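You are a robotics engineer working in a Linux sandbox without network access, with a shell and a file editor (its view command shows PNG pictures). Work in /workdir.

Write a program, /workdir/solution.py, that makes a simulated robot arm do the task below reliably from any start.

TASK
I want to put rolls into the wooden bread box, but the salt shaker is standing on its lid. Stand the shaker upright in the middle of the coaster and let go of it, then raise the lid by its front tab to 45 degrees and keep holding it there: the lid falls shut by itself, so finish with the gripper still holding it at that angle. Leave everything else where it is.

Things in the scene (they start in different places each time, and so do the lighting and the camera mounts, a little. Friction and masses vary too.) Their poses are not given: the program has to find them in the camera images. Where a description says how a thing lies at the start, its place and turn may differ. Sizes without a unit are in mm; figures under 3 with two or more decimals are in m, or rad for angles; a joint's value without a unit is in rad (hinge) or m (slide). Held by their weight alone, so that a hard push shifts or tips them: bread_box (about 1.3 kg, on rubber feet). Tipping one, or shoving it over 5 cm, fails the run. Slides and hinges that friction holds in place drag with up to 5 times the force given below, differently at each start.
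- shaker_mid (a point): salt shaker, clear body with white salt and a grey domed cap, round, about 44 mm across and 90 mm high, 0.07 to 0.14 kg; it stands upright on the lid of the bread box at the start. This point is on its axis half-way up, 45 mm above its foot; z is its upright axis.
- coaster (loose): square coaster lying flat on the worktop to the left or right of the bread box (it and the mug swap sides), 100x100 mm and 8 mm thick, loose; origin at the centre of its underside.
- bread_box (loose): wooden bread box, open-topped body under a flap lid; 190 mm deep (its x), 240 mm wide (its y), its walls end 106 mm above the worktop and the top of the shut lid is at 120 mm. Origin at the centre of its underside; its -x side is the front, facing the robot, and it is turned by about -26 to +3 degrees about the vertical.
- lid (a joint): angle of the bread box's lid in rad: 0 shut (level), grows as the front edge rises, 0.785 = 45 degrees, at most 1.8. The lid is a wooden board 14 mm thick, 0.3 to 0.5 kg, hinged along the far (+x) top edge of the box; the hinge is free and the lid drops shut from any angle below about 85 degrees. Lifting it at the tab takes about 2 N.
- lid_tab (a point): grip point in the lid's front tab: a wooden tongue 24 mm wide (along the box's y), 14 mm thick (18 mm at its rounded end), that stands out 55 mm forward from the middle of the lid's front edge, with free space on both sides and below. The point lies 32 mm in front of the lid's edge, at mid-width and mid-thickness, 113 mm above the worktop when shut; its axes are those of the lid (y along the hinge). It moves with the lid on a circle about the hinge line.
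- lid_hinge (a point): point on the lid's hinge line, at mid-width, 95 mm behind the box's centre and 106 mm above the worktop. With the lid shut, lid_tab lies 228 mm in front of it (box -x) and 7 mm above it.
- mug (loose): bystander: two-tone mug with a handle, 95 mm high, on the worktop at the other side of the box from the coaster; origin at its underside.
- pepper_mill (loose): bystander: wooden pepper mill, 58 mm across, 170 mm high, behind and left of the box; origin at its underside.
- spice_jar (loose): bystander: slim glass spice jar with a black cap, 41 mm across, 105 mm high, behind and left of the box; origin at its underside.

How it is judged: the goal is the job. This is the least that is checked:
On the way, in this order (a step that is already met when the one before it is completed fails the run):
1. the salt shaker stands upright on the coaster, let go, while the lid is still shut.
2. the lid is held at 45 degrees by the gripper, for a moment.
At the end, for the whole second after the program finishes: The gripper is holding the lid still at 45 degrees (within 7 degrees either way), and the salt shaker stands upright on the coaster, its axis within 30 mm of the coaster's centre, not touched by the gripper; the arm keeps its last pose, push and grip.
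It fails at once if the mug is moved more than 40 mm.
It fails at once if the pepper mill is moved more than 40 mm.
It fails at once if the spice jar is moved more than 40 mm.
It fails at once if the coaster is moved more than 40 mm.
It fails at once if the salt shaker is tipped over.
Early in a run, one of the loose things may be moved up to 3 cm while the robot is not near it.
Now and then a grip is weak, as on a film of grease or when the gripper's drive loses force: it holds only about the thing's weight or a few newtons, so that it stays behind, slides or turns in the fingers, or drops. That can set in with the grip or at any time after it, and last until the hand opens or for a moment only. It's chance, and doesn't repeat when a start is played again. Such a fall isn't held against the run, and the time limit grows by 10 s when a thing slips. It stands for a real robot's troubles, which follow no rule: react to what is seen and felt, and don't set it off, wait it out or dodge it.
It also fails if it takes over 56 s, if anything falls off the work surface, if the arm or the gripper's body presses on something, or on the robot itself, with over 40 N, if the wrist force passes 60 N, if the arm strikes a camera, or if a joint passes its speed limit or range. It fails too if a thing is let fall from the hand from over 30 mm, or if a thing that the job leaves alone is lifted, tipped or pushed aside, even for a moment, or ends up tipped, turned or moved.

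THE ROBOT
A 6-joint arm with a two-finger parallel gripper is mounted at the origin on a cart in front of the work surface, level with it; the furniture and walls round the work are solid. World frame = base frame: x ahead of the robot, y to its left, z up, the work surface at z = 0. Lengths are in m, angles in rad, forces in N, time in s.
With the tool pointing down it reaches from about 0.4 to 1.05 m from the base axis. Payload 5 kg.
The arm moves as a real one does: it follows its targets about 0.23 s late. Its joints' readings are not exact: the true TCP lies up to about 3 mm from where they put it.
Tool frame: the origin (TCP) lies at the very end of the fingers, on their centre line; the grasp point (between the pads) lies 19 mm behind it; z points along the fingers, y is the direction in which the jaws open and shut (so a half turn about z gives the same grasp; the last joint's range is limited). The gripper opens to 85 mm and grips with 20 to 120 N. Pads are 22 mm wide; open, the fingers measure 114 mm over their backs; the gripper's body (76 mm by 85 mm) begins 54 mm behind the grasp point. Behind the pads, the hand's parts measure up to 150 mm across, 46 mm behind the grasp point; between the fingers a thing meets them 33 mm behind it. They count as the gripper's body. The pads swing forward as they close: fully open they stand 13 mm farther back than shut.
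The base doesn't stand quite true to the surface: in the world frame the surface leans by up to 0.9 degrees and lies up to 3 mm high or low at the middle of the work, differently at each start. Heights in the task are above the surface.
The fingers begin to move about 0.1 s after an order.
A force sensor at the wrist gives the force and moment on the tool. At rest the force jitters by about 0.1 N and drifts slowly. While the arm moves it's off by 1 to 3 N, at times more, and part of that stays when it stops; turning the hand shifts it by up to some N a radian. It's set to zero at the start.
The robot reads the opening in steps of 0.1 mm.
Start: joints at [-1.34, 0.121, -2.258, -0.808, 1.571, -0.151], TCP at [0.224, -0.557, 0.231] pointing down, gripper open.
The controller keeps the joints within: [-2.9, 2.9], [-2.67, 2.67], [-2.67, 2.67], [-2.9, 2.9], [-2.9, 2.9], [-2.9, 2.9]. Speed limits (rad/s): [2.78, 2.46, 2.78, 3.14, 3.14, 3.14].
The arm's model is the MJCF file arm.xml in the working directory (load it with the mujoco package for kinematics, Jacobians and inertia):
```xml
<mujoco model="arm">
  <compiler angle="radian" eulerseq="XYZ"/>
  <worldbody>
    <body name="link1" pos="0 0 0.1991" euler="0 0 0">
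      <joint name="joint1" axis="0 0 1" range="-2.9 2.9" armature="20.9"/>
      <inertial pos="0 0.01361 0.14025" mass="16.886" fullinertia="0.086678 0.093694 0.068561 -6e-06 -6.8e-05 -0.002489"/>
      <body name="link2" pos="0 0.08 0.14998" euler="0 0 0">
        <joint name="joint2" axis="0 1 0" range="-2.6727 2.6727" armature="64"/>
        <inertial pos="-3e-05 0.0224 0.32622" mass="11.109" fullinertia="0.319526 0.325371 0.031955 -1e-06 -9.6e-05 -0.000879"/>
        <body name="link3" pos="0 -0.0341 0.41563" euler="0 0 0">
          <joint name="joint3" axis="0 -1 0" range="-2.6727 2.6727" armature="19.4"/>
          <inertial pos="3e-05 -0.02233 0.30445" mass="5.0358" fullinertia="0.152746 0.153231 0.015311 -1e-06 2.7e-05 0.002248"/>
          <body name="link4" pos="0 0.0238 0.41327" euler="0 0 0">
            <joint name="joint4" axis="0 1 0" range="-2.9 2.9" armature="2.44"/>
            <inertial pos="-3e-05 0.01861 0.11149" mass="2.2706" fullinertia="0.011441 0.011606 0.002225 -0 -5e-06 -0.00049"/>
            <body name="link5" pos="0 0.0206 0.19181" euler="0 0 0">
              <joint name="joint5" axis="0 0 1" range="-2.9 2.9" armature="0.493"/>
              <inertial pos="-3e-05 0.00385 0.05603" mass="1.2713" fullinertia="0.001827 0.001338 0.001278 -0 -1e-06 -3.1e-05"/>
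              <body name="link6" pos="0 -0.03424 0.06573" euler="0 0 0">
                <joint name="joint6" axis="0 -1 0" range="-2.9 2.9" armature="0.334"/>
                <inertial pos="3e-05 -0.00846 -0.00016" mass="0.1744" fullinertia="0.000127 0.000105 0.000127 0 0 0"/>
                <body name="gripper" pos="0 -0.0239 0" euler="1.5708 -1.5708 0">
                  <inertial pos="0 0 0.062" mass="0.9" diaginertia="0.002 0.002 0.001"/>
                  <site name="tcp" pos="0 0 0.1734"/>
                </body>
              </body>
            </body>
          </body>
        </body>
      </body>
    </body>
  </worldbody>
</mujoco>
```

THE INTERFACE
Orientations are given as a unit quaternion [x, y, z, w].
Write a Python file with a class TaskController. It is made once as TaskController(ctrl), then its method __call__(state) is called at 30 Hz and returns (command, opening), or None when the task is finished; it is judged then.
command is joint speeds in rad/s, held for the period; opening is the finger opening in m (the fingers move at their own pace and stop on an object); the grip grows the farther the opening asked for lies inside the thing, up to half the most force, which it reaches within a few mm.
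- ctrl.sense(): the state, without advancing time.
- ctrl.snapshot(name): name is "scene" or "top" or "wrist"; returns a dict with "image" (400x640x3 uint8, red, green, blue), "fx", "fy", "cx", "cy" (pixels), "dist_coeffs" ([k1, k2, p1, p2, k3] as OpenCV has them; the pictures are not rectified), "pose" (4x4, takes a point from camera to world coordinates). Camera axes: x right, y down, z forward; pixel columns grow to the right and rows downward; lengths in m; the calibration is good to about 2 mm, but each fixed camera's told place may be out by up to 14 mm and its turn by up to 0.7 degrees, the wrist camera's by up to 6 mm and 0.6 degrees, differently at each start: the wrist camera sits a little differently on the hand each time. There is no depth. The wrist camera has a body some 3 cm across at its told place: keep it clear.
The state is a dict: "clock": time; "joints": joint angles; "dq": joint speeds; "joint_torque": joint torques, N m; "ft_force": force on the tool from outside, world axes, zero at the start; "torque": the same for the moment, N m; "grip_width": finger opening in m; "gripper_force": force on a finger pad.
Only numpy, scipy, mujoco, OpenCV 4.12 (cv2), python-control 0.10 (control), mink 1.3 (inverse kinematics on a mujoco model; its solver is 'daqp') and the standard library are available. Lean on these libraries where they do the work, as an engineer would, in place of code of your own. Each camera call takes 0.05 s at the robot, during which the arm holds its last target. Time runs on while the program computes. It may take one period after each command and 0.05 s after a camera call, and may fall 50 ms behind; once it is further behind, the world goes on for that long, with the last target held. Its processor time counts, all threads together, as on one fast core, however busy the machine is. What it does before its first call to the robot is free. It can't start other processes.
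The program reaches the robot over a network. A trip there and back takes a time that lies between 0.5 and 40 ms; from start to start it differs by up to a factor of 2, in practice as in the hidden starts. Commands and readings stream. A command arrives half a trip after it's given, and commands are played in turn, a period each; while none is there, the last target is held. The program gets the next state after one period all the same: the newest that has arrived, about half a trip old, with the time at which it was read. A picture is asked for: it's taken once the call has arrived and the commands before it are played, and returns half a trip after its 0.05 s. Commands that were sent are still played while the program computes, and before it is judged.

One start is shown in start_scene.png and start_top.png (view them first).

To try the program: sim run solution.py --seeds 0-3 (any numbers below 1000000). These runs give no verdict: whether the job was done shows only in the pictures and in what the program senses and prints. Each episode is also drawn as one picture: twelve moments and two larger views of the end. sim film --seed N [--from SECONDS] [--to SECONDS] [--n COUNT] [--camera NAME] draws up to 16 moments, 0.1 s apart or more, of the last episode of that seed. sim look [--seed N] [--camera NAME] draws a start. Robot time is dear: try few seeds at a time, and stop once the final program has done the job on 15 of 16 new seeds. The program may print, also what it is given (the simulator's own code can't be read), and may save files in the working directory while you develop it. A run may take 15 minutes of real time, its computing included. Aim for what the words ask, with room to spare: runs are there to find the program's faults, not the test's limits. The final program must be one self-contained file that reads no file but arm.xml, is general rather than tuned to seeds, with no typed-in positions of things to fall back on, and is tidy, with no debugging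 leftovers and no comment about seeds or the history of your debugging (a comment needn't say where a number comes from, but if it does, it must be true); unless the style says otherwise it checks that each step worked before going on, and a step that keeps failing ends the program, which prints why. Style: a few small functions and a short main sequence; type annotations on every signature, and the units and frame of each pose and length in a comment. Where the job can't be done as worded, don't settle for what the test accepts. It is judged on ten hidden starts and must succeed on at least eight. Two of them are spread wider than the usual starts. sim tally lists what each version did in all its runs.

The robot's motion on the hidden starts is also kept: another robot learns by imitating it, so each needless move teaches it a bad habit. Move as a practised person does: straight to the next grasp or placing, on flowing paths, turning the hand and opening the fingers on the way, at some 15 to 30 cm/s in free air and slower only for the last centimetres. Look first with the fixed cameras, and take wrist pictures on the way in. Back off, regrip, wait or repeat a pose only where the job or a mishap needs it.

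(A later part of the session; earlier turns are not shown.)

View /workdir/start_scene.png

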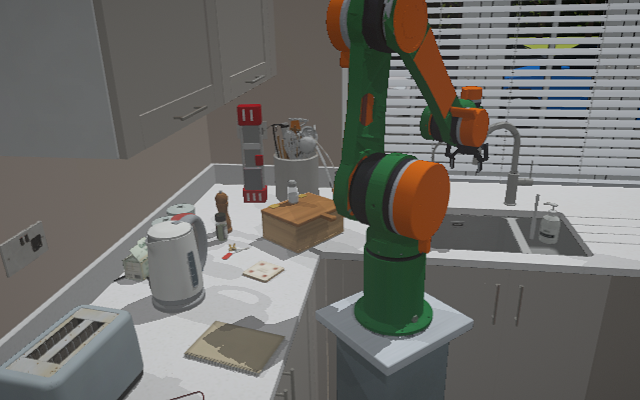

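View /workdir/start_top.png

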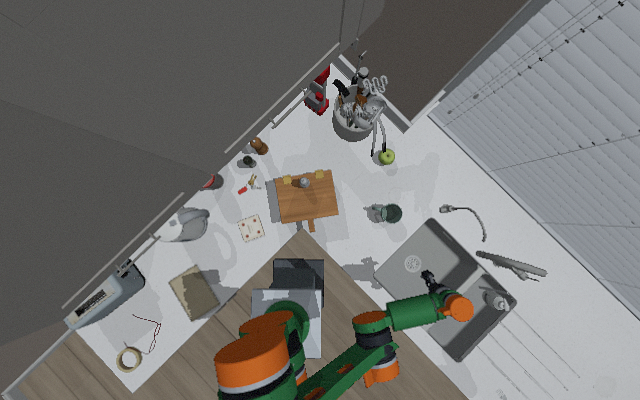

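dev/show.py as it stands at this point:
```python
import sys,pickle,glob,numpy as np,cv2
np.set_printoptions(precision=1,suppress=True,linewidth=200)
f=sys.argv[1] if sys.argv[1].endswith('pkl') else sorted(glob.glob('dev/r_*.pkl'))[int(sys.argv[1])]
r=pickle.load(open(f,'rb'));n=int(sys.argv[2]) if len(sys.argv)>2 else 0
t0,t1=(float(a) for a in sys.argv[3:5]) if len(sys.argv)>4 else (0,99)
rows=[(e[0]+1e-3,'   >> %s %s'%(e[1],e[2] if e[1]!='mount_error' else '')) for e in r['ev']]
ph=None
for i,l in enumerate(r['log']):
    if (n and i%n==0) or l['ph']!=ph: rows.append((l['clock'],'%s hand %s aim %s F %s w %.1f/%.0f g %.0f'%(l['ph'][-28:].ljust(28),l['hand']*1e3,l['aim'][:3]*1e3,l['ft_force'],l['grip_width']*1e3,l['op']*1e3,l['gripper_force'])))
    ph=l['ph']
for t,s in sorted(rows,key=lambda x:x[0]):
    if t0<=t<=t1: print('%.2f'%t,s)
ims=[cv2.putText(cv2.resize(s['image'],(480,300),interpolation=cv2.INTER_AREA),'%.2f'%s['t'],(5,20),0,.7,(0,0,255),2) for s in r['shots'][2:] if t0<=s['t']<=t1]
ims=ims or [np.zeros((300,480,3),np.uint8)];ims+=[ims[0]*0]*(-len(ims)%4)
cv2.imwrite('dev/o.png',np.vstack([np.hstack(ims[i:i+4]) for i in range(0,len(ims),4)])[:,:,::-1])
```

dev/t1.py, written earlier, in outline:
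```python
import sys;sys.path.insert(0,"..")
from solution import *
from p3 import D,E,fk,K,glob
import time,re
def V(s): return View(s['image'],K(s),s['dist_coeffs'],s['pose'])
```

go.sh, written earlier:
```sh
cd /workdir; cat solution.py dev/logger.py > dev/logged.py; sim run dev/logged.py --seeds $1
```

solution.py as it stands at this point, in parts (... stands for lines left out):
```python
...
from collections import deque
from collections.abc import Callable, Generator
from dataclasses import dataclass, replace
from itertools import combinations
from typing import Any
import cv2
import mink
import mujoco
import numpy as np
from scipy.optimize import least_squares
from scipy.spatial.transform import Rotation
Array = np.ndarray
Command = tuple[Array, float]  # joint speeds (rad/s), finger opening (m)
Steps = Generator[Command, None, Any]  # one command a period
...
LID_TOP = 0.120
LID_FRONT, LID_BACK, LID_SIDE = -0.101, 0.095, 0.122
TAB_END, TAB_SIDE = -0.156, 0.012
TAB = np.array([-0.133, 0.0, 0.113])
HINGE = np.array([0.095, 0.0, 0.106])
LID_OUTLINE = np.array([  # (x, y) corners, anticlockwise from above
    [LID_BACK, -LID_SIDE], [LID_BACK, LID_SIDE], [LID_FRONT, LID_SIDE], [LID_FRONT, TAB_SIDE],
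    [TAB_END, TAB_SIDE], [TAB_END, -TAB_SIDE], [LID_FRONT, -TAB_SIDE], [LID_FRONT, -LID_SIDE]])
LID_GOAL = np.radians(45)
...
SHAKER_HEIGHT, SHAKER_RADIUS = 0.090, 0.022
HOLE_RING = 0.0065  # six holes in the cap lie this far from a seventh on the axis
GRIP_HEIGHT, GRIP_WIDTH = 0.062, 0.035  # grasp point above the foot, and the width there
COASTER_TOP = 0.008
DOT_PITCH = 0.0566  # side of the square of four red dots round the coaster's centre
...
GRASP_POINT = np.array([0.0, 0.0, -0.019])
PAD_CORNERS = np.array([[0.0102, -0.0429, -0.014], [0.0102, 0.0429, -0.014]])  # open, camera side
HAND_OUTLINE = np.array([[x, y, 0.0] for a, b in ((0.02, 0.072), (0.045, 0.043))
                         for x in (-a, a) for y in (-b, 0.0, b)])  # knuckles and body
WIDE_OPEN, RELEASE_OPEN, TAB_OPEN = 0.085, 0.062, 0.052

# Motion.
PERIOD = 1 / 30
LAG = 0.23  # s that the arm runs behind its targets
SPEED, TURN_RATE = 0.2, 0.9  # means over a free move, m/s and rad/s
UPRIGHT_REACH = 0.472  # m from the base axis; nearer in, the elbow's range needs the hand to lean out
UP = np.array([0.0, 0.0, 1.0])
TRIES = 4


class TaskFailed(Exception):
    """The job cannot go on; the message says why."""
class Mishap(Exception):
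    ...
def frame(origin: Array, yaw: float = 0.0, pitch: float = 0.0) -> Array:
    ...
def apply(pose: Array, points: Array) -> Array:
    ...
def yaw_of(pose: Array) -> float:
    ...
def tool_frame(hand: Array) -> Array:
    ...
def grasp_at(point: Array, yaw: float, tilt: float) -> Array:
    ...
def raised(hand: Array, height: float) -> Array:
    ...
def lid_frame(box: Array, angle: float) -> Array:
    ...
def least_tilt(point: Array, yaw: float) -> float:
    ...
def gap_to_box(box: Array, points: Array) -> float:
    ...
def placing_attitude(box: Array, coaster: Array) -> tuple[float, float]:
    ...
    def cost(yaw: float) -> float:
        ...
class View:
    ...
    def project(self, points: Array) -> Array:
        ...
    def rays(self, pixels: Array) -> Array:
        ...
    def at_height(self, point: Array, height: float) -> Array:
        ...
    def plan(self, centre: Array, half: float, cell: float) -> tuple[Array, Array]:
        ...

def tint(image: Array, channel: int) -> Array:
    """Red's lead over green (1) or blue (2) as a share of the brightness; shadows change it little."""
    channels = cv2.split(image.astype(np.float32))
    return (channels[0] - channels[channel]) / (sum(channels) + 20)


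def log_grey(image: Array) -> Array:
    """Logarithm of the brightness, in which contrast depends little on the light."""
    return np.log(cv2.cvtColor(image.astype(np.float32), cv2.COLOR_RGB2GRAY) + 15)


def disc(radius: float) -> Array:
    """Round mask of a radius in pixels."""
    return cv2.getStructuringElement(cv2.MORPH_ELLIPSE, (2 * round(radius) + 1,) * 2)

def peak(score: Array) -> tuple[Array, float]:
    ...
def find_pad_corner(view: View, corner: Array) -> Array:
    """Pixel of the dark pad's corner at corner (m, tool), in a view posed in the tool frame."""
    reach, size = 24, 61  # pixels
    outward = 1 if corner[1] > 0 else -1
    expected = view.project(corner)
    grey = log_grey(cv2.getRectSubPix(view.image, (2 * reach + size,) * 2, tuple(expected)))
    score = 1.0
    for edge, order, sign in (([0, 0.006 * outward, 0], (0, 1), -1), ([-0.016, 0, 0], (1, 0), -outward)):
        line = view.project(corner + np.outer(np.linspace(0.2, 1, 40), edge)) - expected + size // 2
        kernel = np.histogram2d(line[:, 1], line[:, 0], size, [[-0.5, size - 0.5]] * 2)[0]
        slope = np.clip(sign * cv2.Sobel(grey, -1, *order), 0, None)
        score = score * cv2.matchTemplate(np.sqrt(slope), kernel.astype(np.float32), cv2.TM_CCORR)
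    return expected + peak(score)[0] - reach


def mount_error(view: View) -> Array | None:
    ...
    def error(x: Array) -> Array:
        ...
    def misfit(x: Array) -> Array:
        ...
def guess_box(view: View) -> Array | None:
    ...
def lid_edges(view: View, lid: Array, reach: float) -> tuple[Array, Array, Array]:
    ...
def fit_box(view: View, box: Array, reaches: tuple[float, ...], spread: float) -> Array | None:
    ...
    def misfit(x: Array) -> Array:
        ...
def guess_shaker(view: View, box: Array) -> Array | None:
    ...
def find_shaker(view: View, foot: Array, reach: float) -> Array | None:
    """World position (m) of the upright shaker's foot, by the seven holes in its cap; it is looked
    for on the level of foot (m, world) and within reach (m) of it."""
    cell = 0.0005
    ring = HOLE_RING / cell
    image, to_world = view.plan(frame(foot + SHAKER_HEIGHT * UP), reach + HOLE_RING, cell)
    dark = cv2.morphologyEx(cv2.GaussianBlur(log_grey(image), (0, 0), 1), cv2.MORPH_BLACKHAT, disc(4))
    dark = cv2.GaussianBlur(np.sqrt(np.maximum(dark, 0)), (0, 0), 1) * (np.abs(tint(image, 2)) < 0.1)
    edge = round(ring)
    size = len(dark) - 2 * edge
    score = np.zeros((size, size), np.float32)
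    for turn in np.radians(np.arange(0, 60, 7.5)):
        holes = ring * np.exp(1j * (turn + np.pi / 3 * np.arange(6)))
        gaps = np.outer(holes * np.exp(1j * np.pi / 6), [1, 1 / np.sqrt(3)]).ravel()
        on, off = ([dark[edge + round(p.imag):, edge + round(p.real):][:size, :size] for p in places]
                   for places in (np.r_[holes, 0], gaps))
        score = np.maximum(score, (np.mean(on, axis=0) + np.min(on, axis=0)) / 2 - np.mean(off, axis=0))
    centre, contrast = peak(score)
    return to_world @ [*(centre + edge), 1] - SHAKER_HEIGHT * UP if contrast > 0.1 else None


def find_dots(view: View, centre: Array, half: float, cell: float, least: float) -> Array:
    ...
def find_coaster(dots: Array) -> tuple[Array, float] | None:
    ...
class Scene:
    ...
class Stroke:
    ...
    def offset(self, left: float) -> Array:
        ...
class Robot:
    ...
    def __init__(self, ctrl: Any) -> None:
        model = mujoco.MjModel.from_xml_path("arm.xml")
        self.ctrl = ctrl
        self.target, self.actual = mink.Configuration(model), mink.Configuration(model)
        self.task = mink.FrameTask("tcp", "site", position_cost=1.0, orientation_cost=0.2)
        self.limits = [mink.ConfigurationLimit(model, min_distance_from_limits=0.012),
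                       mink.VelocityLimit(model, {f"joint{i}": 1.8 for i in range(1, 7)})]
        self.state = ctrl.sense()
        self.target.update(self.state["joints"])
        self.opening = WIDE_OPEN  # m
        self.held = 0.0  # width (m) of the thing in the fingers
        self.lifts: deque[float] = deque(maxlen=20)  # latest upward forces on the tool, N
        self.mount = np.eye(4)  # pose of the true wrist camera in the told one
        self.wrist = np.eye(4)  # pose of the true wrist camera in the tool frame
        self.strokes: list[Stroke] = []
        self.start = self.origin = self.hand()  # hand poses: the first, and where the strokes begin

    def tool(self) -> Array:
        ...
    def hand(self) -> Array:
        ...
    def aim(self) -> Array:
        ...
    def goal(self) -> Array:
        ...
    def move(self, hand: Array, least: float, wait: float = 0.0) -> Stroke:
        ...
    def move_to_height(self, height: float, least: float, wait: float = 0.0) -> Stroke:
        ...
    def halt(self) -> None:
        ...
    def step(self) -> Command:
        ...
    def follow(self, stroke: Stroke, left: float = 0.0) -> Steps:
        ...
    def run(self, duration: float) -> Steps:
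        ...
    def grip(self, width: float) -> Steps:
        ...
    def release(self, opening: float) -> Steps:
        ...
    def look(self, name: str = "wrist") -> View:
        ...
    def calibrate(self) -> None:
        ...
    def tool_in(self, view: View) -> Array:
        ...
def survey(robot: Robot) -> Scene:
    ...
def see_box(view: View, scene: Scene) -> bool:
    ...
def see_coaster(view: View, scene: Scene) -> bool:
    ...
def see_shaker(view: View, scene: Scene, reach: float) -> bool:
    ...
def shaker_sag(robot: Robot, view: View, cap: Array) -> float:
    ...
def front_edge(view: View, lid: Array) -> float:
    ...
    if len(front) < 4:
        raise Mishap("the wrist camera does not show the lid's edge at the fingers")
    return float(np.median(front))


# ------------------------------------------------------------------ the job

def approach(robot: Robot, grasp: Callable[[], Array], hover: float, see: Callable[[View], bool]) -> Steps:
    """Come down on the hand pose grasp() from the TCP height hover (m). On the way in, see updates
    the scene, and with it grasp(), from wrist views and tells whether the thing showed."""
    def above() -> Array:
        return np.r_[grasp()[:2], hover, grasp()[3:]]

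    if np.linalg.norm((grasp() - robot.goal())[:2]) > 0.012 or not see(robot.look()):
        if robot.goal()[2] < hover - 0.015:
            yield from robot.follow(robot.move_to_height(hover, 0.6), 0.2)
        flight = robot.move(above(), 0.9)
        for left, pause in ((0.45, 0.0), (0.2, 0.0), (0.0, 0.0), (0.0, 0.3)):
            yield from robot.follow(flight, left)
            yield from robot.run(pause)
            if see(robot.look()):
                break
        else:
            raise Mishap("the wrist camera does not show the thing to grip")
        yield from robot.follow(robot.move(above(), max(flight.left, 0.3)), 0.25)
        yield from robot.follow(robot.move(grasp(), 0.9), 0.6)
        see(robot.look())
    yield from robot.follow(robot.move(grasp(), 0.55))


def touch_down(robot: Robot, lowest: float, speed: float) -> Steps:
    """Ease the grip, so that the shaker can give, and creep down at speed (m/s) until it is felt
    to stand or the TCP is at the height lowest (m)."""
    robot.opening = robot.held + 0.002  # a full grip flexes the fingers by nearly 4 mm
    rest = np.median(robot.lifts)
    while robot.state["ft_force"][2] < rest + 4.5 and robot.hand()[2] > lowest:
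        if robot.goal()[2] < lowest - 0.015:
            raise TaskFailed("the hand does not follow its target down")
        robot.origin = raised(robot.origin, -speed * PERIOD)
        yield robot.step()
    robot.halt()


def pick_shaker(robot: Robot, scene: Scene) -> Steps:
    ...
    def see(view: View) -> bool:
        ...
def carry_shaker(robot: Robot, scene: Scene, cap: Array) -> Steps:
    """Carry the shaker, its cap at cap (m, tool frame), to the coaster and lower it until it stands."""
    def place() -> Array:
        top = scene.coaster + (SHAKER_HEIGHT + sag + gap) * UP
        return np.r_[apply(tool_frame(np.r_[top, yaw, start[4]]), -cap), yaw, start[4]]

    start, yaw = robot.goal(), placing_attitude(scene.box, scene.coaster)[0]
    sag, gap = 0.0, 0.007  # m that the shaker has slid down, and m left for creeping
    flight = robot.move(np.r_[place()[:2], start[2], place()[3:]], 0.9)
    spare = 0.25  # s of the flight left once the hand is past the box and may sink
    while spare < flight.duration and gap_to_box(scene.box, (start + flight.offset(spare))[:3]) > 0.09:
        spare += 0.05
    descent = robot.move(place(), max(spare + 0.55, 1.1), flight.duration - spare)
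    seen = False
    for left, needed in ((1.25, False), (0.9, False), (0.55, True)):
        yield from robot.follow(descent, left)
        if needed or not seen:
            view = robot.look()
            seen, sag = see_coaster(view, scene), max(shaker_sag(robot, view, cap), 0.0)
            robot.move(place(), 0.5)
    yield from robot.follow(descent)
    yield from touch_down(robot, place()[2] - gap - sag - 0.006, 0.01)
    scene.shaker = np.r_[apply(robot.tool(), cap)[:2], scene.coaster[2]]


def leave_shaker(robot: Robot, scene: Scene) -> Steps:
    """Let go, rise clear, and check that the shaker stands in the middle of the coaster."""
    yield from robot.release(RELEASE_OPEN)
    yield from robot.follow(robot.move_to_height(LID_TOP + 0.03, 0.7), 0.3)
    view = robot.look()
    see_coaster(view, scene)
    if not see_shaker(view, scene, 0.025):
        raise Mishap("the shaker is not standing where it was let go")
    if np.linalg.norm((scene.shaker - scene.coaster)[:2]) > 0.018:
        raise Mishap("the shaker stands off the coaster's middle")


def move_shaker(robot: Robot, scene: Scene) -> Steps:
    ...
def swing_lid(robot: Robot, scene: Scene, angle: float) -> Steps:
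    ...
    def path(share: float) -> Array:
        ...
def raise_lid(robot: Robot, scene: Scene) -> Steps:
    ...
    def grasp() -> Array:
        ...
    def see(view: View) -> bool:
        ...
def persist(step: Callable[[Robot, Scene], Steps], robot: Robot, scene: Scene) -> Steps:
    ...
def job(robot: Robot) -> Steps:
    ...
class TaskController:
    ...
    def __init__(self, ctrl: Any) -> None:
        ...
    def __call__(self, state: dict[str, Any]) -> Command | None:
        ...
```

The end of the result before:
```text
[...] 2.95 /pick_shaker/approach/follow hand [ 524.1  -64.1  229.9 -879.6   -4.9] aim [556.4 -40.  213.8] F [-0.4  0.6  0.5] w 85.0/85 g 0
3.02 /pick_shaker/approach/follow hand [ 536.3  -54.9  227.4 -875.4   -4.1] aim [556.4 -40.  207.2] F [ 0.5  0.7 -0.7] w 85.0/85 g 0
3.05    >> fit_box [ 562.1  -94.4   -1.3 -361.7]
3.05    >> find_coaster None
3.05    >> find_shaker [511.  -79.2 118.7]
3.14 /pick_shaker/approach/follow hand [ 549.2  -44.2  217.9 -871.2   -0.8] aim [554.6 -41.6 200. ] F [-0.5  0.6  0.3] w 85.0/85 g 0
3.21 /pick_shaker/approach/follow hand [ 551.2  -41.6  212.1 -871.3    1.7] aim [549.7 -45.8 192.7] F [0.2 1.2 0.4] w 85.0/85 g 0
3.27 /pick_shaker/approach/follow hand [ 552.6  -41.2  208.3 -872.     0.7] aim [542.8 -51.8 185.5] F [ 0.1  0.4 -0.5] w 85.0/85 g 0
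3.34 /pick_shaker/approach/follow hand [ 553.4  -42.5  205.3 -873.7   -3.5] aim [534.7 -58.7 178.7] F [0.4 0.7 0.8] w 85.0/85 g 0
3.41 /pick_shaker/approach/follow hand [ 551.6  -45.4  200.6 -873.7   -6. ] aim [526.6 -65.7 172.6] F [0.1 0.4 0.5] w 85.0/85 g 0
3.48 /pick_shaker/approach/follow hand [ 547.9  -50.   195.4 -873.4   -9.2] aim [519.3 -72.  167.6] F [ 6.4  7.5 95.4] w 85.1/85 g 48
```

```bash
cd /workdir; python dev/show.py -1 0 | cut -c1-170; python - <<'E'
import pickle,glob,cv2,numpy as np
r=pickle.load(open(sorted(glob.glob('dev/r_*.pkl'))[-1],'rb'))
S=r['shots']
cv2.imwrite('dev/o.png',np.hstack([cv2.resize(S[0]['image'][140:260,240:400],(533,400)),S[2]['image'],S[3]['image']])[:,:,::-1])
E
```

View /workdir/dev/o.png

```text
0.00 /pick_shaker/approach/follow hand [  223.5  -556.5   230.8 -1189.      0.9] aim [ 223.6 -556.3  230.8] F [0. 0. 0.] w 85.4/85 g 0
0.00    >> fit_box [ 549.2  -87.2   -0.1 -350.7]
0.00    >> guess_shaker [499.8 -71.5 119.9]
0.00    >> find_coaster (array([ 528.9, -332.1,    8. ]), np.float64(0.9743))
0.00    >> mount_error 
0.00    >> placing_attitude (np.float64(-0.5606537427460266), 0.0)
2.47    >> fit_box [ 562.2  -94.3   -1.9 -361.6]
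2.47    >> find_coaster None
2.47    >> find_shaker [556.4 -40.  118.1]
3.05    >> fit_box [ 562.1  -94.4   -1.3 -361.7]
3.05    >> find_coaster None
3.05    >> find_shaker [511.  -79.2 118.7]
```

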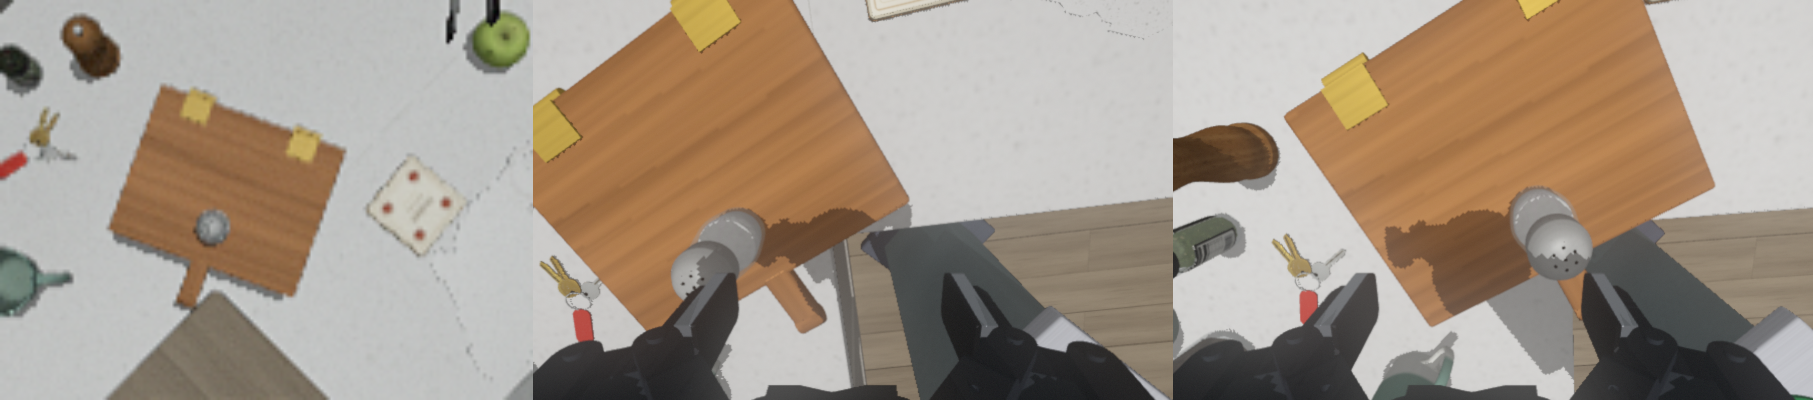

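```bash
cd /workdir/dev; cat > t5.py <<'E'
from t1 import *
import pickle
def score_map(view, foot, reach, off=15):
    cell = 0.0005
    ring = HOLE_RING / cell
    image, to_world = view.plan(frame(foot + SHAKER_HEIGHT * UP), reach + HOLE_RING, cell)
    lg=np.log(cv2.cvtColor(image.astype(np.float32), cv2.COLOR_RGB2GRAY) + off)
    dark = cv2.morphologyEx(cv2.GaussianBlur(lg, (0, 0), 1), cv2.MORPH_BLACKHAT, disc(4))
    dark = cv2.GaussianBlur(np.sqrt(np.maximum(dark, 0)), (0, 0), 1) * (np.abs(tint(image, 2)) < 0.1)
    edge = round(ring)
    size = len(dark) - 2 * edge
    score = np.zeros((size, size), np.float32)
    for turn in np.radians(np.arange(0, 60, 7.5)):
        holes = ring * np.exp(1j * (turn + np.pi / 3 * np.arange(6)))
        gaps = np.outer(holes * np.exp(1j * np.pi / 6), [1, 1 / np.sqrt(3)]).ravel()
        on, off = ([dark[edge + round(p.imag):, edge + round(p.real):][:size, :size] for p in places]
                   for places in (np.r_[holes, 0], gaps))
        score = np.maximum(score, (np.mean(on, axis=0) + np.min(on, axis=0)) / 2 - np.mean(off, axis=0))
    return score
def data():
  for f in sorted(glob.glob('r_*.pkl')):
    r=pickle.load(open(f,'rb'));ev=[e for e in r['ev'] if e[1]=='find_shaker' and e[2] is not None]
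    tg=next((l['clock'] for l in r['log'] if 'grip' in l['ph']),99);tl=next((l['clock'] for l in r['log'] if 'leave' in l['ph']),99)
    for s in r['shots'][2:]:
        v=V(s);v.pose=v.pose@r['mount'];t=s['t']
        if t<tg: foot=[e for e in ev if e[0]<tg][-1][2]
        elif t>tl: foot=ev[-1][2]
        else: foot=min(ev,key=lambda e:abs(e[0]-t))[2]
        if t<tl+1.2: yield f,t,v,foot/1e3
if __name__=='__main__':
  for f,t,v,foot in data():
    o=[]
    for off in (15,80):
        sc=score_map(v,foot,.08,off);n=len(sc)//2;tr=sc[n-8:n+9,n-8:n+9].max();sc[n-8:n+9,n-8:n+9]=0;near=sc[n-34:n+35,n-34:n+35].max();sc[n-34:n+35,n-34:n+35]=0;o+=[tr,near,sc.max()]
    print(f[5:11],'%.2f'%t,np.array(o).round(2),v.project(foot+[0,0,.09]).round())
E
python t5.py
```

```text
714058 1.97 [0.03 0.08 0.1  0.02 0.05 0.07] [129. 347.]
714058 2.25 [0.2  0.13 0.11 0.15 0.11 0.08] [208. 302.]
714058 2.91 [0.43 0.19 0.11 0.34 0.15 0.08] [300. 269.]
714058 4.03 [0.51 0.18 0.21 0.38 0.14 0.16] [295. 341.]
714058 4.51 [0.52 0.18 0.23 0.39 0.13 0.18] [295. 341.]
714058 5.42 [0.   0.   0.05 0.   0.   0.04] [116. 505.]
714058 8.14 [0.53 0.17 0.13 0.38 0.12 0.1 ] [295. 309.]
719578 3.17 [0.3  0.1  0.11 0.25 0.09 0.08] [181. 269.]
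719578 3.82 [0.45 0.14 0.11 0.34 0.11 0.07] [312. 266.]
719578 4.94 [0.52 0.17 0.13 0.38 0.12 0.09] [310. 361.]
719578 5.42 [0.53 0.17 0.13 0.38 0.12 0.09] [310. 362.]
719578 5.91 [0.02 0.11 0.54 0.02 0.08 0.39] [305. 277.]
719578 6.26 [0.   0.   0.12 0.   0.   0.08] [391.  11.]
719578 6.61 [0.   0.   0.04 0.   0.   0.03] [ 741. -429.]
719578 9.06 [0.35 0.11 0.1  0.26 0.08 0.07] [309. 325.]
030021 1.40 [0.05 0.07 0.1  0.03 0.04 0.06] [139. 350.]
030021 1.99 [0.39 0.12 0.08 0.3  0.09 0.06] [290. 312.]
030021 3.14 [0.46 0.16 0.18 0.33 0.11 0.13] [309. 325.]
030021 3.62 [0.45 0.15 0.14 0.32 0.11 0.1 ] [309. 326.]
030021 4.17 [0.49 0.17 0.12 0.34 0.12 0.09] [309. 326.]
030021 4.92 [0.49 0.15 0.12 0.34 0.11 0.09] [309. 326.]
030021 6.81 [0.45 0.14 0.09 0.32 0.1  0.08] [307. 289.]
051263 2.83 [0.18 0.07 0.17 0.14 0.06 0.11] [205. 225.]
051263 3.42 [0.43 0.14 0.15 0.33 0.1  0.1 ] [308. 249.]
051263 4.61 [0.53 0.17 0.15 0.38 0.12 0.1 ] [305. 317.]
051263 5.09 [0.53 0.17 0.14 0.38 0.12 0.1 ] [305. 317.]
051263 6.58 [0.53 0.17 0.18 0.39 0.12 0.15] [305. 318.]
051263 6.99 [0.54 0.17 0.15 0.39 0.12 0.11] [305. 318.]
051263 7.38 [0.48 0.17 0.16 0.35 0.12 0.12] [305. 318.]
051263 8.86 [0.39 0.12 0.1  0.29 0.09 0.08] [305. 286.]
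194253 2.13 [0.03 0.1  0.1  0.02 0.07 0.06] [173. 323.]
194253 2.72 [0.48 0.15 0.09 0.39 0.12 0.06] [307. 233.]
194253 3.88 [0.59 0.19 0.17 0.42 0.13 0.12] [315. 347.]
194253 4.36 [0.6  0.19 0.15 0.43 0.14 0.11] [314. 346.]
194253 4.91 [0.6  0.19 0.17 0.42 0.13 0.11] [315. 346.]
194253 5.66 [0.58 0.18 0.19 0.39 0.13 0.13] [315. 346.]
194253 8.01 [0.53 0.17 0.11 0.36 0.12 0.09] [316. 304.]
195087 2.17 [0.2  0.16 0.16 0.17 0.11 0.11] [175. 255.]
195087 2.75 [0.41 0.14 0.16 0.31 0.1  0.11] [300. 253.]
195087 3.90 [0.56 0.17 0.13 0.41 0.13 0.09] [302. 320.]
195087 4.39 [0.57 0.2  0.12 0.42 0.15 0.09] [302. 320.]
195087 5.71 [0.54 0.18 0.16 0.38 0.13 0.12] [302. 320.]
195087 6.09 [0.52 0.18 0.18 0.37 0.13 0.14] [302. 321.]
195087 6.51 [0.55 0.2  0.14 0.38 0.14 0.09] [302. 320.]
195087 8.49 [0.53 0.17 0.15 0.38 0.12 0.12] [304. 288.]
200338 1.83 [0.39 0.13 0.12 0.33 0.11 0.09] [183. 250.]
200338 2.42 [0.38 0.18 0.1  0.29 0.14 0.07] [313. 257.]
200338 3.58 [0.58 0.19 0.11 0.43 0.14 0.08] [320. 342.]
200338 4.06 [0.59 0.19 0.11 0.44 0.14 0.08] [320. 342.]
200338 5.78 [0.57 0.18 0.12 0.4  0.13 0.09] [320. 342.]
200338 6.53 [0.61 0.18 0.11 0.43 0.13 0.08] [320. 342.]
200338 8.78 [0.49 0.15 0.09 0.36 0.11 0.06] [317. 304.]
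215433 2.30 [0.04 0.07 0.08 0.03 0.05 0.05] [147. 331.]
215433 2.58 [0.09 0.08 0.1  0.07 0.06 0.08] [220. 298.]
215433 2.83 [0.32 0.1  0.1  0.25 0.08 0.08] [261. 284.]
215433 3.29 [0.36 0.17 0.1  0.28 0.13 0.08] [299. 272.]
215433 4.44 [0.48 0.15 0.11 0.36 0.11 0.08] [303. 348.]
215433 4.92 [0.47 0.15 0.12 0.35 0.11 0.08] [302. 348.]
215433 5.74 [0.52 0.16 0.13 0.37 0.12 0.1 ] [302. 348.]
215433 6.12 [0.54 0.16 0.11 0.37 0.11 0.08] [303. 348.]
215433 6.54 [0.5  0.15 0.11 0.34 0.11 0.08] [303. 348.]
215433 8.76 [0.23 0.08 0.09 0.17 0.06 0.08] [307. 307.]
244874 2.47 [0.21 0.1  0.15 0.16 0.08 0.09] [207. 254.]
244874 3.05 [0.52 0.16 0.12 0.39 0.12 0.08] [322. 258.]
244874 4.21 [0.63 0.18 0.13 0.45 0.13 0.09] [319. 336.]
244874 4.69 [0.63 0.18 0.12 0.45 0.13 0.08] [320. 336.]
244874 5.84 [0.6  0.19 0.14 0.42 0.13 0.09] [319. 336.]
244874 6.59 [0.52 0.18 0.14 0.36 0.12 0.09] [320. 336.]
244874 8.71 [0.48 0.15 0.15 0.34 0.11 0.09] [318. 299.]
291199 2.47 [0.04 0.11 0.12 0.03 0.09 0.1 ] [165. 288.]
291199 3.05 [0.34 0.11 0.1  0.27 0.09 0.07] [393. 260.]
```

```bash
cd /workdir/dev; cat > t6.py <<'E'
from t5 import *
def sm(view, foot, reach, off, floor, er):
    cell = 0.0005
    ring = HOLE_RING / cell
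    image, to_world = view.plan(frame(foot + SHAKER_HEIGHT * UP), reach + HOLE_RING, cell)
    lg=cv2.GaussianBlur(np.log(cv2.cvtColor(image.astype(np.float32), cv2.COLOR_RGB2GRAY) + off),(0,0),1)
    dark = cv2.morphologyEx(lg, cv2.MORPH_BLACKHAT, disc(4))
    dark = cv2.GaussianBlur(np.sqrt(np.maximum(dark-floor, 0)), (0, 0), 1) 
    edge = round(ring)
    size = len(dark) - 2 * edge
    score = np.zeros((size, size), np.float32)
    for turn in np.radians(np.arange(0, 60, 7.5)):
        holes = ring * np.exp(1j * (turn + np.pi / 3 * np.arange(6)))
        gaps = np.outer(holes * np.exp(1j * np.pi / 6), [1, 1 / np.sqrt(3)]).ravel()
        on, off = ([dark[edge + round(p.imag):, edge + round(p.real):][:size, :size] for p in places]
                   for places in (np.r_[holes, 0], gaps))
        score = np.maximum(score, (np.mean(on, axis=0) + np.min(on, axis=0)) / 2 - np.mean(off, axis=0))
    ok=((np.abs(cv2.blur(tint(image, 2),(3,3))) < 0.08)&(cv2.dilate(lg,disc(4))>np.log(45+off_[0]))).astype(np.uint8)
    return score*cv2.erode(ok,disc(er))[edge:-edge,edge:-edge]
DD=list(data());DD=[d for d in DD if not(d[0][5:11] in('714058','719578') and 5.4<d[1]<7 and d[1]!=5.42) ]
for par in((15,0,0),(80,0,0),(80,.01,0),(80,.01,18),(80,.005,18),(40,.015,18),(80,.02,18)):
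    off_=[par[0]];R=[]
    for f,t,v,foot in DD:
        sc=sm(v,foot,.08,*par);n=len(sc)//2;tr=sc[n-8:n+9,n-8:n+9].max();sc[n-8:n+9,n-8:n+9]=0;near=sc[n-34:n+35,n-34:n+35].max();sc[n-34:n+35,n-34:n+35]=0;R.append([tr,near,sc.max()])
    R=np.array(R);print(par,'true',np.sort(R[:,0])[:22].round(2),'\n   near',np.sort(R[:,1])[-3:],'far',np.sort(R[:,2])[-6:])
E
python t6.py
```

```text
(15, 0, 0) true [0.   0.   0.01 0.02 0.04 0.09 0.18 0.2  0.2  0.21 0.23 0.3  0.32 0.34
 0.35 0.36 0.38 0.39 0.39 0.39 0.41 0.43] 
   near [0.2   0.224 0.224] far [0.166 0.18  0.18  0.188 0.206 0.234]
(80, 0, 0) true [0.   0.   0.01 0.02 0.03 0.07 0.14 0.15 0.16 0.17 0.17 0.25 0.25 0.26
 0.27 0.28 0.29 0.29 0.3  0.31 0.32 0.32] 
   near [0.154 0.162 0.163] far [0.127 0.129 0.136 0.154 0.164 0.185]
(80, 0.01, 0) true [0.   0.   0.02 0.02 0.03 0.08 0.12 0.13 0.14 0.15 0.17 0.25 0.25 0.27
 0.28 0.28 0.29 0.29 0.3  0.3  0.31 0.32] 
   near [0.143 0.145 0.147] far [0.11  0.129 0.133 0.142 0.159 0.179]
(80, 0.01, 18) true [0.   0.   0.   0.   0.03 0.06 0.09 0.11 0.13 0.15 0.17 0.25 0.25 0.26
 0.26 0.27 0.28 0.28 0.28 0.29 0.29 0.3 ] 
   near [0.143 0.145 0.147] far [0.087 0.091 0.092 0.106 0.106 0.109]
(80, 0.005, 18) true [0.   0.   0.   0.   0.03 0.06 0.1  0.11 0.14 0.16 0.18 0.25 0.26 0.27
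 0.27 0.28 0.28 0.28 0.29 0.29 0.3  0.3 ] 
   near [0.144 0.147 0.151] far [0.09  0.09  0.091 0.102 0.115 0.118]
(40, 0.015, 18) true [0.   0.   0.   0.   0.04 0.07 0.1  0.12 0.15 0.17 0.19 0.27 0.28 0.31
 0.31 0.31 0.32 0.32 0.33 0.33 0.33 0.34] 
   near [0.164 0.166 0.168] far [0.1   0.112 0.115 0.123 0.124 0.129]
(80, 0.02, 18) true [0.   0.   0.   0.   0.04 0.06 0.07 0.1  0.11 0.14 0.15 0.23 0.23 0.24
 0.24 0.26 0.26 0.26 0.26 0.27 0.28 0.28] 
   near [0.134 0.137 0.137] far [0.082 0.093 0.093 0.103 0.103 0.108]
```

```bash
cd /workdir; python - <<'E'
s=open('solution.py').read()
def rep(a,b):
    global s
    assert s.count(a)==1,a
    s=s.replace(a,b)
rep('''def log_grey(image: Array) -> Array:
    """Logarithm of the brightness, in which contrast depends little on the light."""
    return np.log(cv2.cvtColor(image.astype(np.float32), cv2.COLOR_RGB2GRAY) + 15)
''','''def log_grey(image: Array, floor: float) -> Array:
    """Logarithm of the brightness, in which contrast depends little on the light; floor (grey
    levels) is added to keep down the noise in dark places."""
    return np.log(cv2.cvtColor(image.astype(np.float32), cv2.COLOR_RGB2GRAY) + floor)
''')
rep("tuple(expected)))","tuple(expected)), 15)")
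rep('''    dark = cv2.morphologyEx(cv2.GaussianBlur(log_grey(image), (0, 0), 1), cv2.MORPH_BLACKHAT, disc(4))
    dark = cv2.GaussianBlur(np.sqrt(np.maximum(dark, 0)), (0, 0), 1) * (np.abs(tint(image, 2)) < 0.1)
''','''    dark = cv2.morphologyEx(cv2.GaussianBlur(log_grey(image, 80), (0, 0), 1), cv2.MORPH_BLACKHAT, disc(4))
    dark = cv2.GaussianBlur(np.sqrt(np.maximum(dark - 0.01, 0)), (0, 0), 1)
    metal = (np.abs(cv2.blur(tint(image, 2), (3, 3))) < 0.08) & (cv2.dilate(image[..., 1], disc(4)) > 40)
''')
rep('''    centre, contrast = peak(score)
    return to_world @ [*(centre + edge), 1] - SHAKER_HEIGHT * UP if contrast > 0.1 else None''','''    centre, contrast = peak(score * cv2.erode(metal.astype(np.uint8), disc(ring + 4))[edge:-edge, edge:-edge])
    return to_world @ [*(centre + edge), 1] - SHAKER_HEIGHT * UP if contrast > 0.17 else None''')
rep("UPRIGHT_REACH = 0.472","UPRIGHT_REACH = 0.48")
rep("min_distance_from_limits=0.012","min_distance_from_limits=0.028")
a=s.index("def approach(");b=s.index("def touch_down(")
s=s[:a]+'''def approach(robot: Robot, grasp: Callable[[], Array], hover: float, see: Callable[[View], bool]) -> Steps:
    """Come down on the hand pose grasp() from the TCP height hover (m). On the way in, see updates
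    the scene, and with it grasp(), from wrist views and tells whether the thing showed."""
    def above() -> Array:
        return np.r_[grasp()[:2], hover, grasp()[3:]]

    def in_line() -> bool:
        return np.linalg.norm((grasp() - robot.goal())[:2]) < 0.012

    if not (in_line() and see(robot.look()) and in_line()):
        if robot.goal()[2] < hover - 0.015:
            yield from robot.follow(robot.move_to_height(hover, 0.6), 0.1)
        flight = robot.move(above(), 0.9)
        for left, pause in ((0.45, 0.0), (0.15, 0.0), (0.0, 0.05), (0.0, 0.3), (0.0, 0.3)):
            yield from robot.follow(flight, left)
            yield from robot.run(pause)
            seen = see(robot.look())
            correction = robot.move(above(), max(flight.left, 0.4))
            if seen:
                break
        else:
            raise Mishap("the wrist camera does not show the thing to grip")
        yield from robot.follow(correction, 0.3)
        yield from robot.follow(robot.move(grasp(), 0.9), 0.62)
        if see(robot.look()) and not in_line():
            raise Mishap("the thing to grip is not under the hand")
    yield from robot.follow(robot.move(grasp(), 0.55))


'''+s[b:]
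rep('''    yield from robot.follow(robot.move_to_height(LID_TOP + 0.03, 0.7), 0.3)
    view = robot.look()
    see_coaster(view, scene)
    if not see_shaker(view, scene, 0.025):
        raise''','''    rise = robot.move_to_height(LID_TOP + 0.03, 0.7)
    for left, pause in ((0.35, 0.0), (0.0, 0.1), (0.0, 0.3)):
        yield from robot.follow(rise, left)
        yield from robot.run(pause)
        view = robot.look()
        see_coaster(view, scene)
        if see_shaker(view, scene, 0.025):
            break
    else:
        raise''')
rep("- 0.006, 0.01)","- 0.006, 0.012)")
open('solution.py','w').write(s)
E
python dev/show.py -3 2 10.5 15 | cut -c1-170 | head -50;bash dev/go.sh 104,106-112 | grep -v -e drawn -e printed
```

```text
10.53 st/raise_lid/approach/follow hand [ 434.3  -33.6  151.  -420.7  162. ] aim [422.3   5.3 149.8] F [0.6 0.2 1.2] w 52.1/52 g 0
10.60 st/raise_lid/approach/follow hand [ 430.9  -22.9  150.6 -414.1  169.1] aim [420.3  11.9 148. ] F [0.1 0.1 0.9] w 52.0/52 g 0
10.67 st/raise_lid/approach/follow hand [ 427.8  -12.7  150.3 -407.   175.1] aim [419.1  15.9 144.7] F [ 0.4  0.6 -1. ] w 52.0/52 g 0
10.73 st/raise_lid/approach/follow hand [ 425.4   -3.5  150.2 -400.1  179. ] aim [418.8  17.  140.3] F [-1.1  0.9  1.2] w 52.0/52 g 0
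10.80 st/raise_lid/approach/follow hand [ 423.8    3.9  149.6 -394.1  181.2] aim [418.8  17.  134.9] F [0.3 0.8 0.5] w 52.0/52 g 0
10.87 st/raise_lid/approach/follow hand [ 422.6    9.1  147.7 -389.9  183. ] aim [418.8  17.  128.9] F [0.6 0.9 0.6] w 52.0/52 g 0
10.87    >> fit_box [ 546.4  -39.4   -1.7 -396.7]
10.98 st/raise_lid/approach/follow hand [ 421.    13.6  140.8 -387.1  186.9] aim [418.9  16.7 122.5] F [0.2 0.8 1. ] w 52.0/52 g 0
11.05 st/raise_lid/approach/follow hand [ 419.5   14.8  135.2 -387.2  192.5] aim [419.2  16.2 116.2] F [0.3 0.4 0.5] w 52.0/52 g 0
11.12 st/raise_lid/approach/follow hand [ 418.9   15.4  130.1 -387.6  194.8] aim [419.4  15.6 110.1] F [0.1 0.5 0.3] w 52.0/52 g 0
11.18 st/raise_lid/approach/follow hand [ 419.1   15.4  125.  -388.3  194.4] aim [419.7  14.9 104.5] F [ 0.1  0.3 -0.5] w 52.0/52 g 0
11.25 st/raise_lid/approach/follow hand [ 419.2   15.4  119.6 -389.   193.9] aim [420.   14.3  99.7] F [0.2 0.5 0.2] w 52.0/52 g 0
11.32 st/raise_lid/approach/follow hand [ 419.1   15.4  113.7 -389.7  194.2] aim [420.3  13.8  96. ] F [-0.1  0.9 -0.3] w 52.0/52 g 0
11.38 st/raise_lid/approach/follow hand [ 418.9   15.2  107.7 -390.9  195. ] aim [420.4  13.4  93.5] F [1.  0.2 0.2] w 52.0/52 g 0
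11.45 st/raise_lid/approach/follow hand [ 418.5   14.9  102.  -392.5  196.3] aim [420.5  13.3  92.6] F [0.6 0.8 0.5] w 52.0/52 g 0
11.48 persist/raise_lid/grip       hand [ 418.3   14.7   99.5 -393.3  197. ] aim [420.5  13.3  92.6] F [0.6 0.6 0.6] w 52.0/12 g 0
11.52 persist/raise_lid/grip       hand [ 418.1   14.5   97.2 -394.   197.7] aim [420.5  13.3  92.6] F [ 0.3  1.  -0.5] w 52.0/12 g 0
11.58 persist/raise_lid/grip       hand [ 417.8   14.2   93.5 -395.2  198.8] aim [420.5  13.3  92.6] F [ 0.6  0.4 -0.5] w 52.0/12 g 0
11.65 persist/raise_lid/grip       hand [ 418.    14.    91.8 -395.9  198.2] aim [420.5  13.3  92.6] F [-0.3  0.8 -1.2] w 43.7/12 g 0
11.72 persist/raise_lid/grip       hand [ 418.9   13.7   91.9 -396.3  194.9] aim [420.5  13.3  92.6] F [ 0.5  0.2 -0.7] w 33.8/12 g 0
11.78 persist/raise_lid/grip       hand [ 420.    13.4   92.9 -396.4  190.5] aim [420.5  13.3  92.6] F [-8.2 -9.   1.9] w 23.8/12 g 8
11.85 persist/raise_lid/grip       hand [ 420.5   13.4   93.4 -396.5  188.3] aim [420.5  13.3  92.6] F [-4.9  1.8 -2.6] w 23.1/12 g 59
11.88    >> front_edge 0.8
11.88 sist/raise_lid/swing_lid/run hand [ 420.5   13.4   93.6 -396.5  187.8] aim [420.5  13.3  92.7] F [-4.6  1.5 -2.8] w 23.1/12 g 59
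11.97 sist/raise_lid/swing_lid/run hand [ 420.7   13.3   93.8 -396.5  186.7] aim [420.4  13.3  93.2] F [-4.4  1.5 -2.7] w 23.1/12 g 59
12.03 sist/raise_lid/swing_lid/run hand [ 420.8   13.3   93.8 -396.5  186.2] aim [420.4  13.4  94.9] F [-4.   1.4 -2.8] w 23.1/12 g 59
12.10 sist/raise_lid/swing_lid/run hand [ 420.6   13.3   93.7 -396.6  187.2] aim [420.3  13.4  97.7] F [ 5.7 -1.3 -2.7] w 23.1/12 g 59
12.17 sist/raise_lid/swing_lid/run hand [ 419.4   13.6   92.9 -397.   193.3] aim [420.2  13.4 101.4] F [ 7.5 -0.7  5.8] w 23.1/12 g 60
12.23 sist/raise_lid/swing_lid/run hand [ 418.6   13.8   93.  -397.9  202.4] aim [420.2  13.4 106.1] F [ 4.  -0.1  3.7] w 23.1/12 g 60
12.30 sist/raise_lid/swing_lid/run hand [ 418.1   13.9   94.3 -397.9  214. ] aim [420.3  13.4 111.5] F [ 5.2 -0.6 -0.4] w 23.1/12 g 60
12.37 sist/raise_lid/swing_lid/run hand [ 417.9   14.    97.1 -397.8  227.6] aim [420.5  13.3 117.7] F [ 3.3  0.6 -0.7] w 23.1/12 g 60
12.43 sist/raise_lid/swing_lid/run hand [ 417.9   14.   100.9 -397.7  244.2] aim [421.   13.1 124.5] F [-1.5  2.4  0.4] w 23.1/12 g 60
12.50 sist/raise_lid/swing_lid/run hand [ 417.9   14.   105.7 -397.6  264. ] aim [421.7  12.8 131.9] F [-4.9  2.8  0.1] w 23.1/12 g 59
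12.57 sist/raise_lid/swing_lid/run hand [ 418.4   13.9  111.4 -397.5  286.4] aim [422.7  12.4 139.7] F [-4.9  2.1 -0.3] w 23.1/12 g 59
12.63 sist/raise_lid/swing_lid/run hand [ 419.3   13.6  117.9 -397.4  311.2] aim [424.   11.9 147.8] F [-5.2  1.8 -0.3] w 23.1/12 g 59
12.70 sist/raise_lid/swing_lid/run hand [ 420.5   13.2  125.  -397.4  338.9] aim [425.6  11.2 156.2] F [-5.   1.4 -0.6] w 23.1/12 g 59
12.77 sist/raise_lid/swing_lid/run hand [ 421.7   12.8  132.6 -397.5  369.3] aim [427.6  10.3 164.8] F [-5.2  1.  -1.4] w 23.1/12 g 59
12.83 sist/raise_lid/swing_lid/run hand [ 423.2   12.2  140.5 -397.4  402. ] aim [429.9   9.4 173.5] F [-6.   1.6 -0.8] w 23.1/12 g 59
12.90 sist/raise_lid/swing_lid/run hand [ 424.8   11.6  148.7 -397.4  436.7] aim [432.6   8.2 182.1] F [-6.3  0.9 -1.7] w 23.1/12 g 59
12.97 sist/raise_lid/swing_lid/run hand [ 426.6   10.8  157.1 -397.4  472.8] aim [435.6   7.  190.6] F [-5.1  0.5 -0.4] w 23.1/12 g 59
13.03 sist/raise_lid/swing_lid/run hand [ 428.9    9.9  166.  -397.4  509.5] aim [438.8   5.6 198.9] F [-5.6  1.4 -0.7] w 23.1/12 g 59
13.10 sist/raise_lid/swing_lid/run hand [ 431.4    8.9  174.9 -397.4  547. ] aim [442.3   4.2 206.9] F [-4.4  0.8 -0.1] w 23.1/12 g 59
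13.17 sist/raise_lid/swing_lid/run hand [ 434.1    7.8  183.5 -397.4  585.3] aim [445.9   2.7 214.5] F [-4.9  2.8 -1.1] w 23.1/12 g 59
13.23 sist/raise_lid/swing_lid/run hand [ 437.     6.6  191.9 -397.5  624. ] aim [449.7   1.1 221.8] F [-5.8  3.2 -0.3] w 23.1/12 g 59
13.30 sist/raise_lid/swing_lid/run hand [ 440.2    5.3  200.  -397.5  662.4] aim [453.5  -0.5 228.5] F [-4.7  3.6 -0.6] w 23.1/12 g 59
13.37 sist/raise_lid/swing_lid/run hand [ 443.5    3.9  207.8 -397.6  700.1] aim [457.2  -2.1 234.7] F [-5.5  4.7 -0.6] w 23.1/12 g 59
13.43 sist/raise_lid/swing_lid/run hand [ 447.1    2.5  215.3 -397.6  736.6] aim [460.8  -3.6 240.2] F [-4.3  5.1  0.4] w 23.1/12 g 59
13.50 sist/raise_lid/swing_lid/run hand [ 450.7    1.   222.3 -397.7  771.6] aim [464.2  -5.  245.2] F [-3.4  4.8  0.3] w 23.1/12 g 59
13.57 sist/raise_lid/swing_lid/run hand [ 454.4   -0.6  228.8 -397.7  804.7] aim [467.3  -6.3 249.5] F [-2.3  5.2  0.4] w 23.1/12 g 59
13.63 sist/raise_lid/swing_lid/run hand [ 458.    -2.   234.8 -397.8  835.7] aim [470.1  -7.4 253.1] F [-2.3  5.8  1.2] w 23.1/12 g 59
seed 104: ran (16.25 s)
  peaks (forces smoothed over 0.04 s; joint_speed as a share of its limit): {'wrist_N': 18.07, 'joint_speed': 0.4}
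    10.5 s, raise_lid: the thing to grip is not under the hand.
    dev/r_217428662.pkl {'t': 14.9, 'creep': 29, 'Ftd': 21, 'g': 15, 'off': [1.0, -2.5], 'sag': [-0.1, 0.0, -0.0], 'edge': [0.0, 0.0], 'Fsw': 15, 'gend': 59, 'q3': -2.636}
seed 106: ran (15.72 s)
  peaks (forces smoothed over 0.04 s; joint_speed as a share of its limit): {'wrist_N': 19.33, 'joint_speed': 0.43}
    9.9 s, raise_lid: the thing to grip is not under the hand.
    dev/r_217428920.pkl {'t': 14.4, 'creep': 29, 'Ftd': 23, 'g': 13, 'off': [0.9, -0.4], 'sag': [-0.1, -0.1, -0.0], 'edge': [-0.7, -0.7], 'Fsw': 13, 'gend': 59, 'q3': -2.625}
seed 107: ran (14.67 s)
  peaks (forces smoothed over 0.04 s; joint_speed as a share of its limit): {'wrist_N': 15.66, 'joint_speed': 0.4}
    dev/r_217429233.pkl {'t': 13.3, 'creep': 31, 'Ftd': 17, 'g': 17, 'off': [2.9, -4.5], 'sag': [-0.4, -0.3, -0.3], 'edge': [0.0, 0.8], 'Fsw': 10, 'gend': 59, 'q3': -2.637}
seed 108: ran (13.98 s)
  peaks (forces smoothed over 0.04 s; joint_speed as a share of its limit): {'wrist_N': 28.29, 'joint_speed': 0.4}
    dev/r_217428893.pkl {'t': 12.6, 'creep': 22, 'Ftd': 33, 'g': 13, 'off': [-0.9, 0.3], 'sag': [-0.1, -0.1, -0.1], 'edge': [0.0, 0.0], 'Fsw': 9, 'gend': 59, 'q3': -2.637}
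seed 109: ran (16.32 s)
  peaks (forces smoothed over 0.04 s; joint_speed as a share of its limit): {'wrist_N': 19.75, 'joint_speed': 0.44}
    dev/r_217466659.pkl {'t': 15.0, 'creep': 19, 'Ftd': 21, 'g': 16, 'off': [-3.0, -2.2], 'sag': [-0.2, -0.5, -0.5], 'edge': [-0.7, -0.7], 'Fsw': 8, 'gend': 59, 'q3': -2.605}
seed 110: ran (14.91 s)
  peaks (forces smoothed over 0.04 s; joint_speed as a share of its limit): {'wrist_N': 20.03, 'joint_speed': 0.42}
    9.1 s, raise_lid: the thing to grip is not under the hand.
    dev/r_217467338.pkl {'t': 13.6, 'creep': 30, 'Ftd': 23, 'g': 16, 'off': [-0.2, -2.5], 'sag': [-0.3, -0.3, -0.1], 'edge': [-0.7, -0.7], 'Fsw': 8, 'gend': 59, 'q3': -2.611}
seed 111: ran (15.56 s)
  peaks (forces smoothed over 0.04 s; joint_speed as a share of its limit): {'wrist_N': 15.88, 'joint_speed': 0.41}
    9.8 s, raise_lid: the thing to grip is not under the hand.
    dev/r_217468626.pkl {'t': 14.2, 'creep': 21, 'Ftd': 18, 'g': 15, 'off': [0.1, 0.1], 'sag': [-0.1, -0.1, -0.2], 'edge': [0.0, 0.0], 'Fsw': 12, 'gend': 59, 'q3': -2.636}
seed 112: ran (15.9 s)
  peaks (forces smoothed over 0.04 s; joint_speed as a share of its limit): {'wrist_N': 29.73, 'joint_speed': 0.44}
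    dev/r_217472989.pkl {'t': 14.6, 'creep': 31, 'Ftd': 38, 'g': 15, 'off': [2.5, 1.6], 'sag': [-0.2, -0.2, -0.2], 'edge': [0.0, 0.8], 'Fsw': 20, 'gend': 59, 'q3': -2.646}
8 run
```

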